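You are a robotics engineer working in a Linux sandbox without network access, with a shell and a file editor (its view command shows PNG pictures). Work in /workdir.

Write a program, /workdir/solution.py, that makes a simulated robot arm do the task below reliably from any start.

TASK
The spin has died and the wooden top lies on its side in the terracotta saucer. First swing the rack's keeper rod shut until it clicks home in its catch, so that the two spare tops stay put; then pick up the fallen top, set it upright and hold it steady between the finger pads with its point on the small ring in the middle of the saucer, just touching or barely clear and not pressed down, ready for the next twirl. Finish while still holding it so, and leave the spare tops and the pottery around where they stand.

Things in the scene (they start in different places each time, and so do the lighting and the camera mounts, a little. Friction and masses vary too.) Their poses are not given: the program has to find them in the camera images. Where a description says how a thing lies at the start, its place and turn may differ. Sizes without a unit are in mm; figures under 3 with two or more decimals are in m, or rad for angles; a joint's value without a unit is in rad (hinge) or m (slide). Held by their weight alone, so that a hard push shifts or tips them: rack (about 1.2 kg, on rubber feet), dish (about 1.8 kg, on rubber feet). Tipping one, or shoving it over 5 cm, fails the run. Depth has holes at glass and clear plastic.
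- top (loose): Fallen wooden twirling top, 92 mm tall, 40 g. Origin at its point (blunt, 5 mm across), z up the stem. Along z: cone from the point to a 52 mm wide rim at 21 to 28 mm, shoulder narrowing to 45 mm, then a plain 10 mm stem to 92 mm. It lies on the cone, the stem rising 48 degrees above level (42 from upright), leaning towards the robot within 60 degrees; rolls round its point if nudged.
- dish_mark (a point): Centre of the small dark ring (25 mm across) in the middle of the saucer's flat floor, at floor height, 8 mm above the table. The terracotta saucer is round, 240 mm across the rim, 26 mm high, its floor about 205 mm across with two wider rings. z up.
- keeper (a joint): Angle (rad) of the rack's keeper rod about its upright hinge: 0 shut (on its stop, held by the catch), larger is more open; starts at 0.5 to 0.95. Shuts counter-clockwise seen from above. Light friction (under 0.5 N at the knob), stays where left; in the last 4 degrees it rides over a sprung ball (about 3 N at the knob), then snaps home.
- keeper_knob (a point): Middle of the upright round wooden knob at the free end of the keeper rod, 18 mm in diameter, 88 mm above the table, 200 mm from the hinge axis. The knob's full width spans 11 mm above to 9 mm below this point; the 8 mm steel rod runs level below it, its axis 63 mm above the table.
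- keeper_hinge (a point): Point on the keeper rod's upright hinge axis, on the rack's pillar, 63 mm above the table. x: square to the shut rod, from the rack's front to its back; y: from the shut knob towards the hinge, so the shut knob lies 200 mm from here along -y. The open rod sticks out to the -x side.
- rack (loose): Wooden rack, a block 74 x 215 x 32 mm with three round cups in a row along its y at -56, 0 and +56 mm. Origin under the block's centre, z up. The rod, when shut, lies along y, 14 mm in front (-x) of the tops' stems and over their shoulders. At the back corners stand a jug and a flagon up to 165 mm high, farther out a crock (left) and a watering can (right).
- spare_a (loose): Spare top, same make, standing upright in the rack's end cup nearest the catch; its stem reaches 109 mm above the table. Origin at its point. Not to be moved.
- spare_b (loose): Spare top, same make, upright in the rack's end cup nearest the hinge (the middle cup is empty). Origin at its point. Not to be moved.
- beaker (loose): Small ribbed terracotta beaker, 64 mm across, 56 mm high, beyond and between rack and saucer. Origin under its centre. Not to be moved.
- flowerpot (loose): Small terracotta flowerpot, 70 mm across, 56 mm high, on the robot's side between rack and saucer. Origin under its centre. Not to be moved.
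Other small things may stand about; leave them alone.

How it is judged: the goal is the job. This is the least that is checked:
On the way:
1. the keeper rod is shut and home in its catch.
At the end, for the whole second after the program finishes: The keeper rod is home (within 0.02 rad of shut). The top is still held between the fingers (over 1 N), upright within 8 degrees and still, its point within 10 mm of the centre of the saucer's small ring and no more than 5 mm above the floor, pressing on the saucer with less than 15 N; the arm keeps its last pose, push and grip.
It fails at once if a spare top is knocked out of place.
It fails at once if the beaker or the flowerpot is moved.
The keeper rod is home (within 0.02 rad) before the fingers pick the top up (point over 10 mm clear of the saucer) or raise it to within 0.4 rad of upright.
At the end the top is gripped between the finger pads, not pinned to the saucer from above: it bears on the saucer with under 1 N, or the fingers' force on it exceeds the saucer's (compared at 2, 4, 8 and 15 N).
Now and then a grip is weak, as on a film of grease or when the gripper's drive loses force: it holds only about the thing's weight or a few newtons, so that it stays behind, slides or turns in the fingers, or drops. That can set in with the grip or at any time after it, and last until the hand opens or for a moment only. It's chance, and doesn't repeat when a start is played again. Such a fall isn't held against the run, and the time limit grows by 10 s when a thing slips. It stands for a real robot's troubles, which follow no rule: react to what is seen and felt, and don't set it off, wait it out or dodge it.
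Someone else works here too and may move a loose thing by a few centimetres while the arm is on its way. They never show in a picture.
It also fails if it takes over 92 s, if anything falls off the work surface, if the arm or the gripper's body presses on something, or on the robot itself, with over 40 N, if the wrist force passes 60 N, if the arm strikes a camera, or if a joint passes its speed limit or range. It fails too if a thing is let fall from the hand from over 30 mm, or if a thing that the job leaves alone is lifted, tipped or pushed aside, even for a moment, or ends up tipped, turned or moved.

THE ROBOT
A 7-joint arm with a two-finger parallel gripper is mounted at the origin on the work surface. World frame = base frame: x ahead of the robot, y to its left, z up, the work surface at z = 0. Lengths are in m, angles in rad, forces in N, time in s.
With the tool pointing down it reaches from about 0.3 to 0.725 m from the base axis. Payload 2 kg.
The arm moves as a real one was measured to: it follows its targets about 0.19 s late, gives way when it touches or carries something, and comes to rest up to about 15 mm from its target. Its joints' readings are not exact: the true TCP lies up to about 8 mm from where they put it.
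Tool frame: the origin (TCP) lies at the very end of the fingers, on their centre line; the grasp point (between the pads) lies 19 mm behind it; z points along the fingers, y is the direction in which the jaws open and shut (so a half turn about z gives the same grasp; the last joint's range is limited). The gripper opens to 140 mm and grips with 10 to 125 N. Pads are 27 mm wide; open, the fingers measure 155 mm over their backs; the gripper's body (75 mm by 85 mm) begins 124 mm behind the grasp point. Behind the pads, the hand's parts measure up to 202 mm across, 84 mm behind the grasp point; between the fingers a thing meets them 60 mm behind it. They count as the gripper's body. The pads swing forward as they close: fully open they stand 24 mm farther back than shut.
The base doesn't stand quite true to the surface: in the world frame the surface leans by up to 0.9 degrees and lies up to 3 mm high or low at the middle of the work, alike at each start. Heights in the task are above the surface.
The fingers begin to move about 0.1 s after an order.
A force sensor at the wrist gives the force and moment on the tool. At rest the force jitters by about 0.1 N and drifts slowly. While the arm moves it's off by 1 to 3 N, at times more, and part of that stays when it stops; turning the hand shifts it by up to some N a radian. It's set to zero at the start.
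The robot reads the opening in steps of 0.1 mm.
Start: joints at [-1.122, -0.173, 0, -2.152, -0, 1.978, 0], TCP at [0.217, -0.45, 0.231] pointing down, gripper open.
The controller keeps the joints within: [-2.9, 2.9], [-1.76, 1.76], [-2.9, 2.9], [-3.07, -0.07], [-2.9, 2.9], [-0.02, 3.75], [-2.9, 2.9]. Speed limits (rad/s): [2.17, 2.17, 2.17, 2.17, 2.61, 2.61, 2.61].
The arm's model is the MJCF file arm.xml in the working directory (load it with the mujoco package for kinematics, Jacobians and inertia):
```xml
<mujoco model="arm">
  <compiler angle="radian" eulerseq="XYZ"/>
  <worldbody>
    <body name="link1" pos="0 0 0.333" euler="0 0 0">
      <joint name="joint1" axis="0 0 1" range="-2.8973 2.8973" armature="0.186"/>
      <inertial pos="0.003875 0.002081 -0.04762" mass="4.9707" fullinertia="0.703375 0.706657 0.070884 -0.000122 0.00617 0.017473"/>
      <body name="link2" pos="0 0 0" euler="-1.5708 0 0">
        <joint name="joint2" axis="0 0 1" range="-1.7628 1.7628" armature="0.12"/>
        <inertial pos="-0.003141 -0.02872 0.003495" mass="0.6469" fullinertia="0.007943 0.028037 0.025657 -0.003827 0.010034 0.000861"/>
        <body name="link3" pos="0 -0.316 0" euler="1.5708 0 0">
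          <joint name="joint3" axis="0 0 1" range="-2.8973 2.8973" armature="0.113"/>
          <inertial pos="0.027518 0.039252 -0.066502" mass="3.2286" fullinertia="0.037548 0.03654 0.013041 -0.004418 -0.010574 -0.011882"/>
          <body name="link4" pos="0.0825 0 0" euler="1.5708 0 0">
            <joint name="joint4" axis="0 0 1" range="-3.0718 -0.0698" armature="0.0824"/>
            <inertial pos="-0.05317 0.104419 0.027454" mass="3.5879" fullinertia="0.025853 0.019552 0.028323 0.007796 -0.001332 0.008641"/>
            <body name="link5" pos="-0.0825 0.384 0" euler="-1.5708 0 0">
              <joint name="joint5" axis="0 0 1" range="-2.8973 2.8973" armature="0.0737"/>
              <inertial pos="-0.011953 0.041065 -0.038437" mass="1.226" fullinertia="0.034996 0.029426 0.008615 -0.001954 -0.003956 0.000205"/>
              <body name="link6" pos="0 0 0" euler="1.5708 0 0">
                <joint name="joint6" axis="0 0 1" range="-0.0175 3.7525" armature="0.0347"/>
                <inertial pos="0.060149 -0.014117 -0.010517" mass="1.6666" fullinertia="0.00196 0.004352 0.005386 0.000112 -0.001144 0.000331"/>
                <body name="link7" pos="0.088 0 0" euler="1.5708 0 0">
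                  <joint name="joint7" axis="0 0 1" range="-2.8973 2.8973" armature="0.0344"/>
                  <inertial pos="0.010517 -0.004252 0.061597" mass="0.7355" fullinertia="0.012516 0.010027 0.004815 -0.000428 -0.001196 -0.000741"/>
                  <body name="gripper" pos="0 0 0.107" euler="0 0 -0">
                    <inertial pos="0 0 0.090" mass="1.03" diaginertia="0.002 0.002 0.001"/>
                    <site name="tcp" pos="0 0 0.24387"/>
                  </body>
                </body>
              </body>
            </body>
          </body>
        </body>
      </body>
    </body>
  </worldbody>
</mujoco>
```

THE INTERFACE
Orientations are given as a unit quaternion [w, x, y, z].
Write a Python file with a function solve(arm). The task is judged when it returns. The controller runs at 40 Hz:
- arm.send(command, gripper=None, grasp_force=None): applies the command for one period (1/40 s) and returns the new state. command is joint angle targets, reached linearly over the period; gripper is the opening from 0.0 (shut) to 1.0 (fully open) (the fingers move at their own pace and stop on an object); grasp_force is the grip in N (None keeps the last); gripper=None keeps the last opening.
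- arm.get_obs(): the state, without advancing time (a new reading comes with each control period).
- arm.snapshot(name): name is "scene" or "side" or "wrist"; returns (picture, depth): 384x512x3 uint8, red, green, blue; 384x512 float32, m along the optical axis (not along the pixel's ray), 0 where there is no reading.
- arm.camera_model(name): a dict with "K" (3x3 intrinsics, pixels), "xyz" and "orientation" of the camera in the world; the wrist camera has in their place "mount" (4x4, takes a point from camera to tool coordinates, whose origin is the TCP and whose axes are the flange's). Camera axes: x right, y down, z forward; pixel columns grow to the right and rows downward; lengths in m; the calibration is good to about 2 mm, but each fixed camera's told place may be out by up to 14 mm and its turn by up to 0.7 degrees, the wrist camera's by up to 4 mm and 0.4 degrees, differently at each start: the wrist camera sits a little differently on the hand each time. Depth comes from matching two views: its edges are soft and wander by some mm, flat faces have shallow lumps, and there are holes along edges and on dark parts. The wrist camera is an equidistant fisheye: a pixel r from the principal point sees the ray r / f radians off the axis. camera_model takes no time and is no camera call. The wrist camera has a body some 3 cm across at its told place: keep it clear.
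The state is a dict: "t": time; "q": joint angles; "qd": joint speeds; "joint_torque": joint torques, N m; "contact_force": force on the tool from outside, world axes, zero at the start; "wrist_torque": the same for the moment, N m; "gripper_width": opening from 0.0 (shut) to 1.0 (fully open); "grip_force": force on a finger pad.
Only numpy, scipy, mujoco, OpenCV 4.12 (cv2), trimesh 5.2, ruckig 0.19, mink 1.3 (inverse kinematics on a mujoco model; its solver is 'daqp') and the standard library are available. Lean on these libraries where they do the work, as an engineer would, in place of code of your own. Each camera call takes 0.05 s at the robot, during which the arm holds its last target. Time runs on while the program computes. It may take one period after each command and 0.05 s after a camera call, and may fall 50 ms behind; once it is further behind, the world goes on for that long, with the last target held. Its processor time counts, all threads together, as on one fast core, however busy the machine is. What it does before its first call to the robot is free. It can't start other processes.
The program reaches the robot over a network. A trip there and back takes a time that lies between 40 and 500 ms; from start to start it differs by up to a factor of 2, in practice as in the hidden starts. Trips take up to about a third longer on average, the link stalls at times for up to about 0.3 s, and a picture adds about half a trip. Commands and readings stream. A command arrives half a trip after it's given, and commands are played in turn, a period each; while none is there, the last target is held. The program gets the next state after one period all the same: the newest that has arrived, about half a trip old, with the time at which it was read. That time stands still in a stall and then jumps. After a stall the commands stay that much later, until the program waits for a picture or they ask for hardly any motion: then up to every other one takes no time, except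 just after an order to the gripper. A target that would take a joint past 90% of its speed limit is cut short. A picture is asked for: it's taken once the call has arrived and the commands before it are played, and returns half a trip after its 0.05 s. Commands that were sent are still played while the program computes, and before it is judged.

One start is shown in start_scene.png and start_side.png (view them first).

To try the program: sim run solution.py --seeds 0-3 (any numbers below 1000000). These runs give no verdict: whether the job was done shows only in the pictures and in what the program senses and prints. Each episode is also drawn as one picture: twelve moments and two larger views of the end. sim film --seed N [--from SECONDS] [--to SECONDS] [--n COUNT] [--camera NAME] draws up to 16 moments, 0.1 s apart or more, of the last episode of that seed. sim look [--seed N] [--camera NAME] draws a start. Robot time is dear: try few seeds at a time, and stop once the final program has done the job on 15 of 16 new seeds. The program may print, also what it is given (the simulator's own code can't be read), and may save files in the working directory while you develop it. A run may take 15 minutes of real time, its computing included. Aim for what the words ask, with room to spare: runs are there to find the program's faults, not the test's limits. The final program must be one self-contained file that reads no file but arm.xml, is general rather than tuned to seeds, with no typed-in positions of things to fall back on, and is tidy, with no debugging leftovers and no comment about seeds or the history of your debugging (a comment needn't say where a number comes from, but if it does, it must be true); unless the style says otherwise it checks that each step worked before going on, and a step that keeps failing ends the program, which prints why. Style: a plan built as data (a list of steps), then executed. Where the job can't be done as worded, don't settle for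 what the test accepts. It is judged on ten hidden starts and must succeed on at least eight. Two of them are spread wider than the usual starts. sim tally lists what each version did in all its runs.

View /workdir/start_scene.png

View /workdir/start_side.png

```bash
cd /workdir; ls -la; sim --help; sim run --help; nproc; python -V
```

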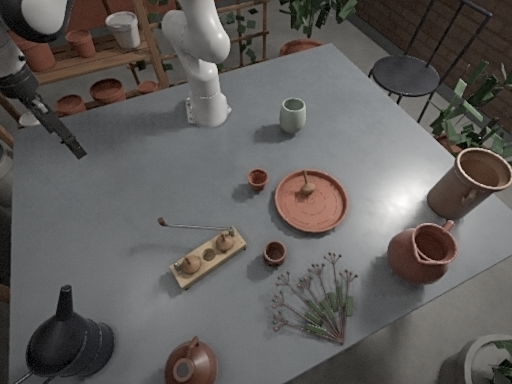

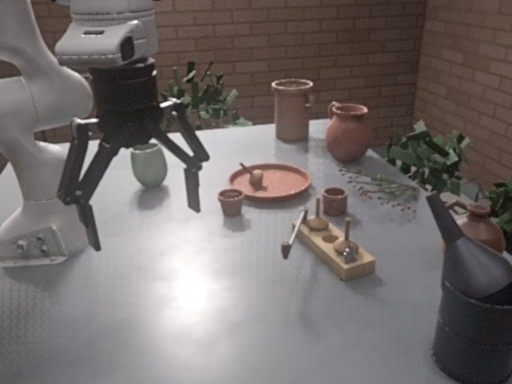

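```text
total 540
drwxr-xr-x  3 agent agent   4096 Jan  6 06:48 .
drwxr-xr-x 23 root  root    4096 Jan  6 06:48 ..
-rw-r--r--  1 agent agent   2535 Jan  1  1970 arm.xml
drwxr-xr-x  2 agent agent   4096 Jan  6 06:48 pics
-rw-r--r--  1 agent agent 278336 Jan  1  1970 start_scene.png
-rw-r--r--  1 agent agent 254261 Jan  1  1970 start_side.png
usage: sim [-h] {run,look,film,tally} ...

positional arguments:
  {run,look,film,tally}

options:
  -h, --help            show this help message and exit
usage: sim run [-h] [--seeds SEEDS] [--film] program

positional arguments:
  program

options:
  -h, --help     show this help message and exit
  --seeds SEEDS
  --film
4
Python 3.13.15
```

```bash
cd /workdir; sim look --help; sim film --help; for s in 1 2 3 4 5 6; do sim look --seed $s; done; sim look --seed 1 --camera wrist; ls pics
```

```text
usage: sim look [-h] [--seed SEED] [--camera CAMERA]

options:
  -h, --help       show this help message and exit
  --seed SEED
  --camera CAMERA
usage: sim film [-h] [--seed SEED] [--from START] [--to STOP] [--n N]
                [--camera CAMERA]

options:
  -h, --help       show this help message and exit
  --seed SEED
  --from START
  --to STOP
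  --n N
  --camera CAMERA
picture: /workdir/pics/look_1.png
picture: /workdir/pics/look_2.png
picture: /workdir/pics/look_3.png
picture: /workdir/pics/look_4.png
picture: /workdir/pics/look_5.png
picture: /workdir/pics/look_6.png
picture: /workdir/pics/look_7.png
look_1.png
look_2.png
look_3.png
look_4.png
look_5.png
look_6.png
look_7.png
```

```bash
cd /workdir; python -c "
import cv2,numpy as np
I=[cv2.imread(f'pics/look_{i}.png') for i in range(1,8)]
print([i.shape for i in I])
cv2.imwrite('m.png',np.vstack([np.hstack(I[0:2]),np.hstack(I[2:4]),np.hstack(I[4:6])]))"
```

View /workdir/m.png

View /workdir/pics/look_7.png

```text
[(384, 512, 3), (384, 512, 3), (384, 512, 3), (384, 512, 3), (384, 512, 3), (384, 512, 3), (384, 512, 3)]
```

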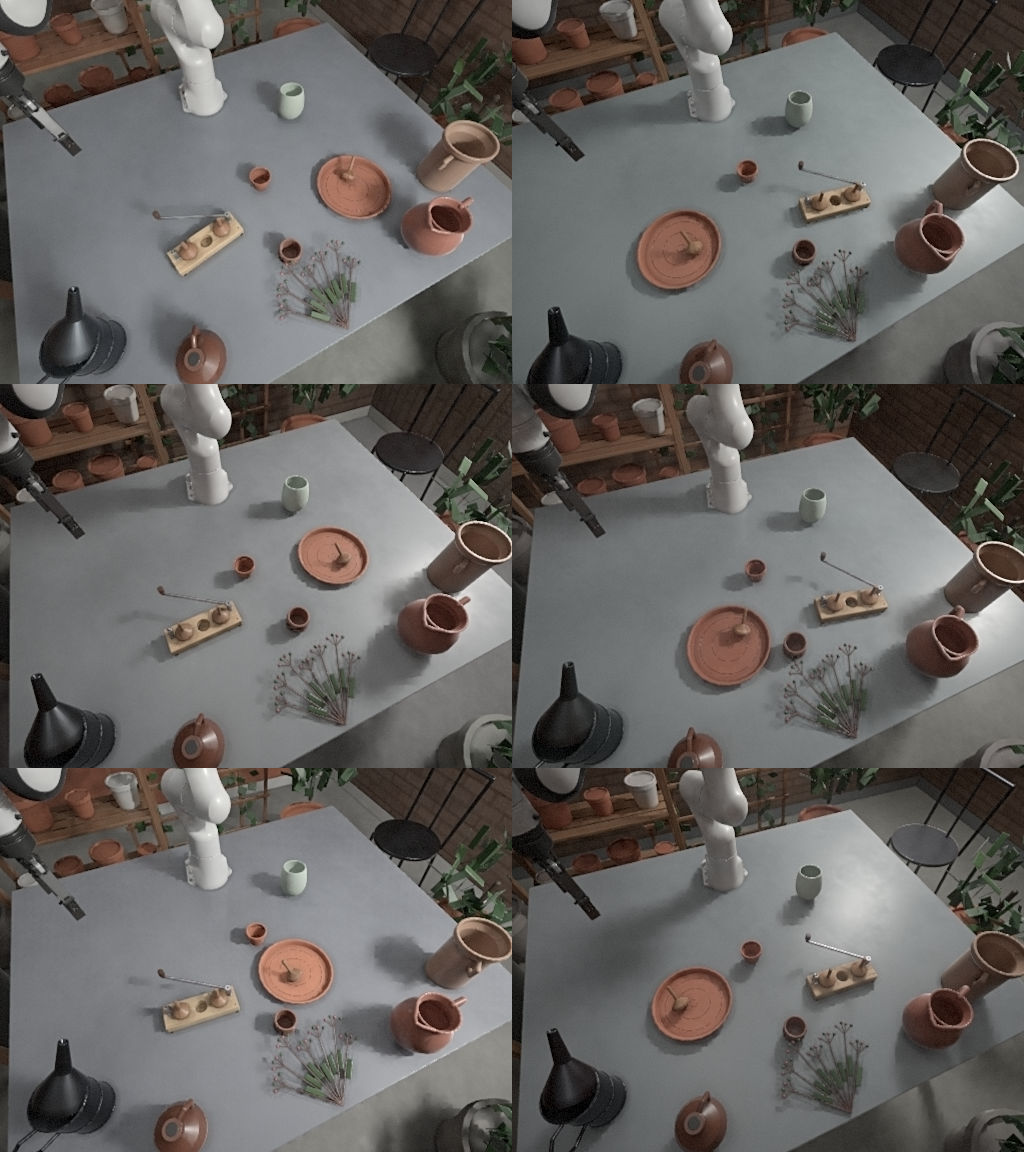

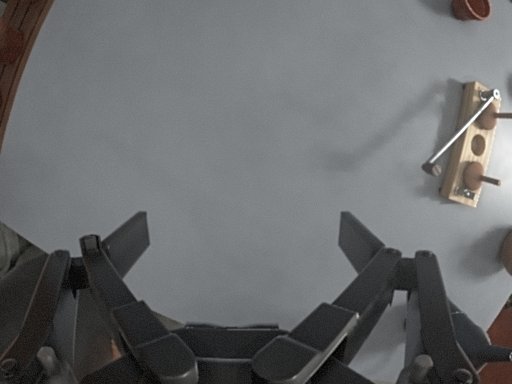

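```bash
cd /workdir; mkdir -p data; cat > probe.py <<'E'
import numpy as np, pickle, time, mujoco
from scipy.spatial.transform import Rotation as Rot
m=mujoco.MjModel.from_xml_path('arm.xml'); d=mujoco.MjData(m)
def fk(q):
    d.qpos[:]=q; mujoco.mj_kinematics(m,d); mujoco.mj_comPos(m,d)
    return d.site_xpos[0].copy(), d.site_xmat[0].reshape(3,3).copy()
def ik(p,R,q):
    q=q.copy()
    for i in range(100):
        pp,RR=fk(q); e=np.r_[p-pp,Rot.from_matrix(R@RR.T).as_rotvec()]
        J=np.zeros((6,7)); mujoco.mj_jacSite(m,d,J[:3],J[3:],0)
        q+=0.5*J.T@np.linalg.solve(J@J.T+1e-4*np.eye(6),e)
    return q
def solve(arm):
    out=dict(cams={n:arm.camera_model(n) for n in('scene','side','wrist')},shots=[],log=[])
    def shot(n):
        im,dp=arm.snapshot(n); o=arm.get_obs(); out['shots'].append((n,im,dp,o)); print(n,o['t'])
    q=np.array(arm.get_obs()['q']); print(arm.get_obs(), fk(q)); print(out['cams'])
    for n in('scene','side','wrist'): shot(n)
    def go(q1,T,g=None):
        nonlocal q
        for i in range(int(T*40)+30):
            s=min(1,(i+1)/(T*40)); s=s**3*(10-15*s+6*s*s); c=q+(q1-q)*s
            out['log'].append((c,arm.send(c,gripper=g)))
        q=q1
    R=np.array([[-1,0,0],[0,1,0],[0,0,-1.]])
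    R0=fk(q)[1]
    if R0[0,0]>0: R=np.diag([1.,-1,-1])
    for p,g in (([.45,-.17,.2],1),([.45,.2,.2],0.07)):
        go(ik(np.array(p),R,q),2,g); shot('wrist'); print(fk(q)[0],fk(arm.get_obs()['q'])[0],q)
    go(q,.1,0); shot('wrist'); shot('side'); shot('scene')
    pickle.dump(out,open(f'data/probe_{int(time.time()*1000)}.pkl','wb'))
E
sim run probe.py --seeds 1-2; ls data pics
```

```text
seed 1: ran (9.07 s)
  peaks (forces smoothed over 0.04 s; joint_speed as a share of its limit): {'wrist_N': 1.11, 'joint_speed': 0.24}
  printed:
    {'t': 0.0, 'q': array([-1.12199932e+00, -1.70528871e-01,  7.82253758e-07, -2.15112518e+00,
            1.00000615e-06,  1.97828992e+00, -1.54454835e-06]), 'qd': array([-0.00225529, -0.00013382,  0.00237827,  0.00205127,  0.00172819,
            0.00177438,  0.00082232]), 'joint_torque': array([ 1.49104947e-01, -2.58662883e+01, -3.49103422e-03,  2.40680348e+01,
            6.55915510e-01,  2.59236554e+00,  4.79845257e-02]), 'contact_force': array([0., 0., 0.]), 'wrist_torque': array([ 0.00562949, -0.01288001,  0.00381068]), 'grip_force': 0.0, 'gripper_width': 0.9997714285714285} (array([ 0.21692087, -0.45043094,  0.23001849]), array([[ 4.33883696e-01, -9.00968341e-01, -9.93471317e-04],
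           [-9.00965937e-01, -4.33884833e-01,  2.08146027e-03],
           [-2.30638194e-03, -8.02785912e-06, -9.99997340e-01]]))
    {'scene': {'K': array([[284.32740603,   0.        , 257.22955281],
           [  0.        , 284.32740603, 189.85584316],
           [  0.        ,   0.        ,   1.        ]]), 'xyz': array([ 0.89192712, -0.19493849,  0.81547331]), 'orientation': array([-0.21586237,  0.82166369,  0.50871637, -0.13957033])}, 'side': {'K': array([[467.82231583,   0.        , 263.87318183],
           [  0.        , 467.82231583, 192.67507584],
           [  0.        ,   0.        ,   1.        ]]), 'xyz': array([ 0.23687935, -1.02666944,  0.54844697]), 'orientation': array([-0.54268078,  0.83195338, -0.1004772 ,  0.05705676])}, 'wrist': {'K': array([[297.31863964,   0.        , 252.64365742],
           [  0.        , 297.31863964, 189.03550377],
           [  0.        ,   0.        ,   1.        ]]), 'mount': array([[ 6.08187130e-04,  9.76686567e-01,  2.14669468e-01,
            -7.01952891e-02],
           [-9.99999769e-01,  5.28735116e-04,  4.27534036e-04,
            -4.50317898e-03],
           [ 3.04063464e-04, -2.14669678e-01,  9.76686663e-01,
            -2.24471072e-01],
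           [ 0.00000000e+00,  0.00000000e+00,  0.00000000e+00,
             1.00000000e+00]])}}
    scene 0.1333
    side 0.3083
    wrist 0.475
    wrist 3.4167
    [ 0.45 -0.17  0.2 ] [ 0.44971064 -0.17279154  0.19713368] [-0.71102264 -0.22026035  0.33188418 -2.2690811   0.08068899  2.05913397
     -0.42451818]
    wrist 6.35
    [0.45 0.2  0.2 ] [0.44880464 0.1948623  0.19429695] [-0.46288881 -0.26206223  0.82986193 -2.22867373  0.21598455  2.04001776
      0.25076037]
    wrist 7.3833
    side 7.55
    scene 7.725
seed 2: ran (9.77 s)
  peaks (forces smoothed over 0.04 s; joint_speed as a share of its limit): {'wrist_N': 1.1, 'joint_speed': 0.24}
  printed:
    {'t': 0.0, 'q': array([-1.12199407e+00, -1.70528737e-01,  3.29164252e-06, -2.15112166e+00,
           -3.24490448e-06,  1.97829305e+00,  1.05567344e-06]), 'qd': array([ 1.49890175e-03,  8.80215248e-04,  1.15729201e-03, -2.00025504e-03,
            1.41444912e-03,  4.77578693e-04,  3.66937372e-05]), 'joint_torque': array([ 1.48369208e-01, -2.58707187e+01, -1.07048900e-02,  2.40622365e+01,
            6.52938284e-01,  2.59083933e+00,  4.28392803e-02]), 'contact_force': array([0., 0., 0.]), 'wrist_torque': array([ 0.00141777,  0.00739658, -0.00402846]), 'grip_force': 0.0, 'gripper_width': 0.9997714285714285} (array([ 0.21692433, -0.45043214,  0.23002036]), array([[ 4.33889834e-01, -9.00965384e-01, -9.94554992e-04],
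           [-9.00962997e-01, -4.33890974e-01,  2.07370571e-03],
           [-2.29986549e-03, -3.70257864e-06, -9.99997355e-01]]))
    {'scene': {'K': array([[284.32740603,   0.        , 257.22955281],
           [  0.        , 284.32740603, 189.85584316],
           [  0.        ,   0.        ,   1.        ]]), 'xyz': array([ 0.87423916, -0.18535378,  0.80936582]), 'orientation': array([-0.23376266,  0.81723916,  0.50820043, -0.13859114])}, 'side': {'K': array([[467.82231583,   0.        , 263.87318183],
           [  0.        , 467.82231583, 192.67507584],
           [  0.        ,   0.        ,   1.        ]]), 'xyz': array([ 0.22414413, -1.01080875,  0.5580174 ]), 'orientation': array([-0.54615869,  0.82896312, -0.09386255,  0.07563502])}, 'wrist': {'K': array([[297.31863964,   0.        , 252.64365742],
           [  0.        , 297.31863964, 189.03550377],
           [  0.        ,   0.        ,   1.        ]]), 'mount': array([[ 6.08187130e-04,  9.76686567e-01,  2.14669468e-01,
            -7.01958966e-02],
           [-9.99999769e-01,  5.28735116e-04,  4.27534036e-04,
            -4.51110791e-03],
           [ 3.04063464e-04, -2.14669678e-01,  9.76686663e-01,
            -2.24473471e-01],
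           [ 0.00000000e+00,  0.00000000e+00,  0.00000000e+00,
             1.00000000e+00]])}}
    scene 0.1917
    side 0.4417
    wrist 0.7
    wrist 3.725
    [ 0.45 -0.17  0.2 ] [ 0.44964528 -0.17297004  0.19713582] [-0.71102032 -0.22026018  0.33188198 -2.26908111  0.08068841  2.05913401
     -0.42451773]
    wrist 6.75
    [0.45 0.2  0.2 ] [0.44875637 0.19484144 0.19430544] [-0.46288616 -0.26206149  0.82985955 -2.22867378  0.21598349  2.04001796
      0.25076119]
    wrist 7.8833
    side 8.1417
    scene 8.4
seed 1 drawn, picture: /workdir/pics/film_2_1.png
seed 2 drawn, picture: /workdir/pics/film_2_2.png
2 run
data:
probe_1799218176344.pkl
probe_1799218178657.pkl

pics:
film_2_1.png
film_2_2.png
look_1.png
look_2.png
look_3.png
look_4.png
look_5.png
look_6.png
look_7.png
```

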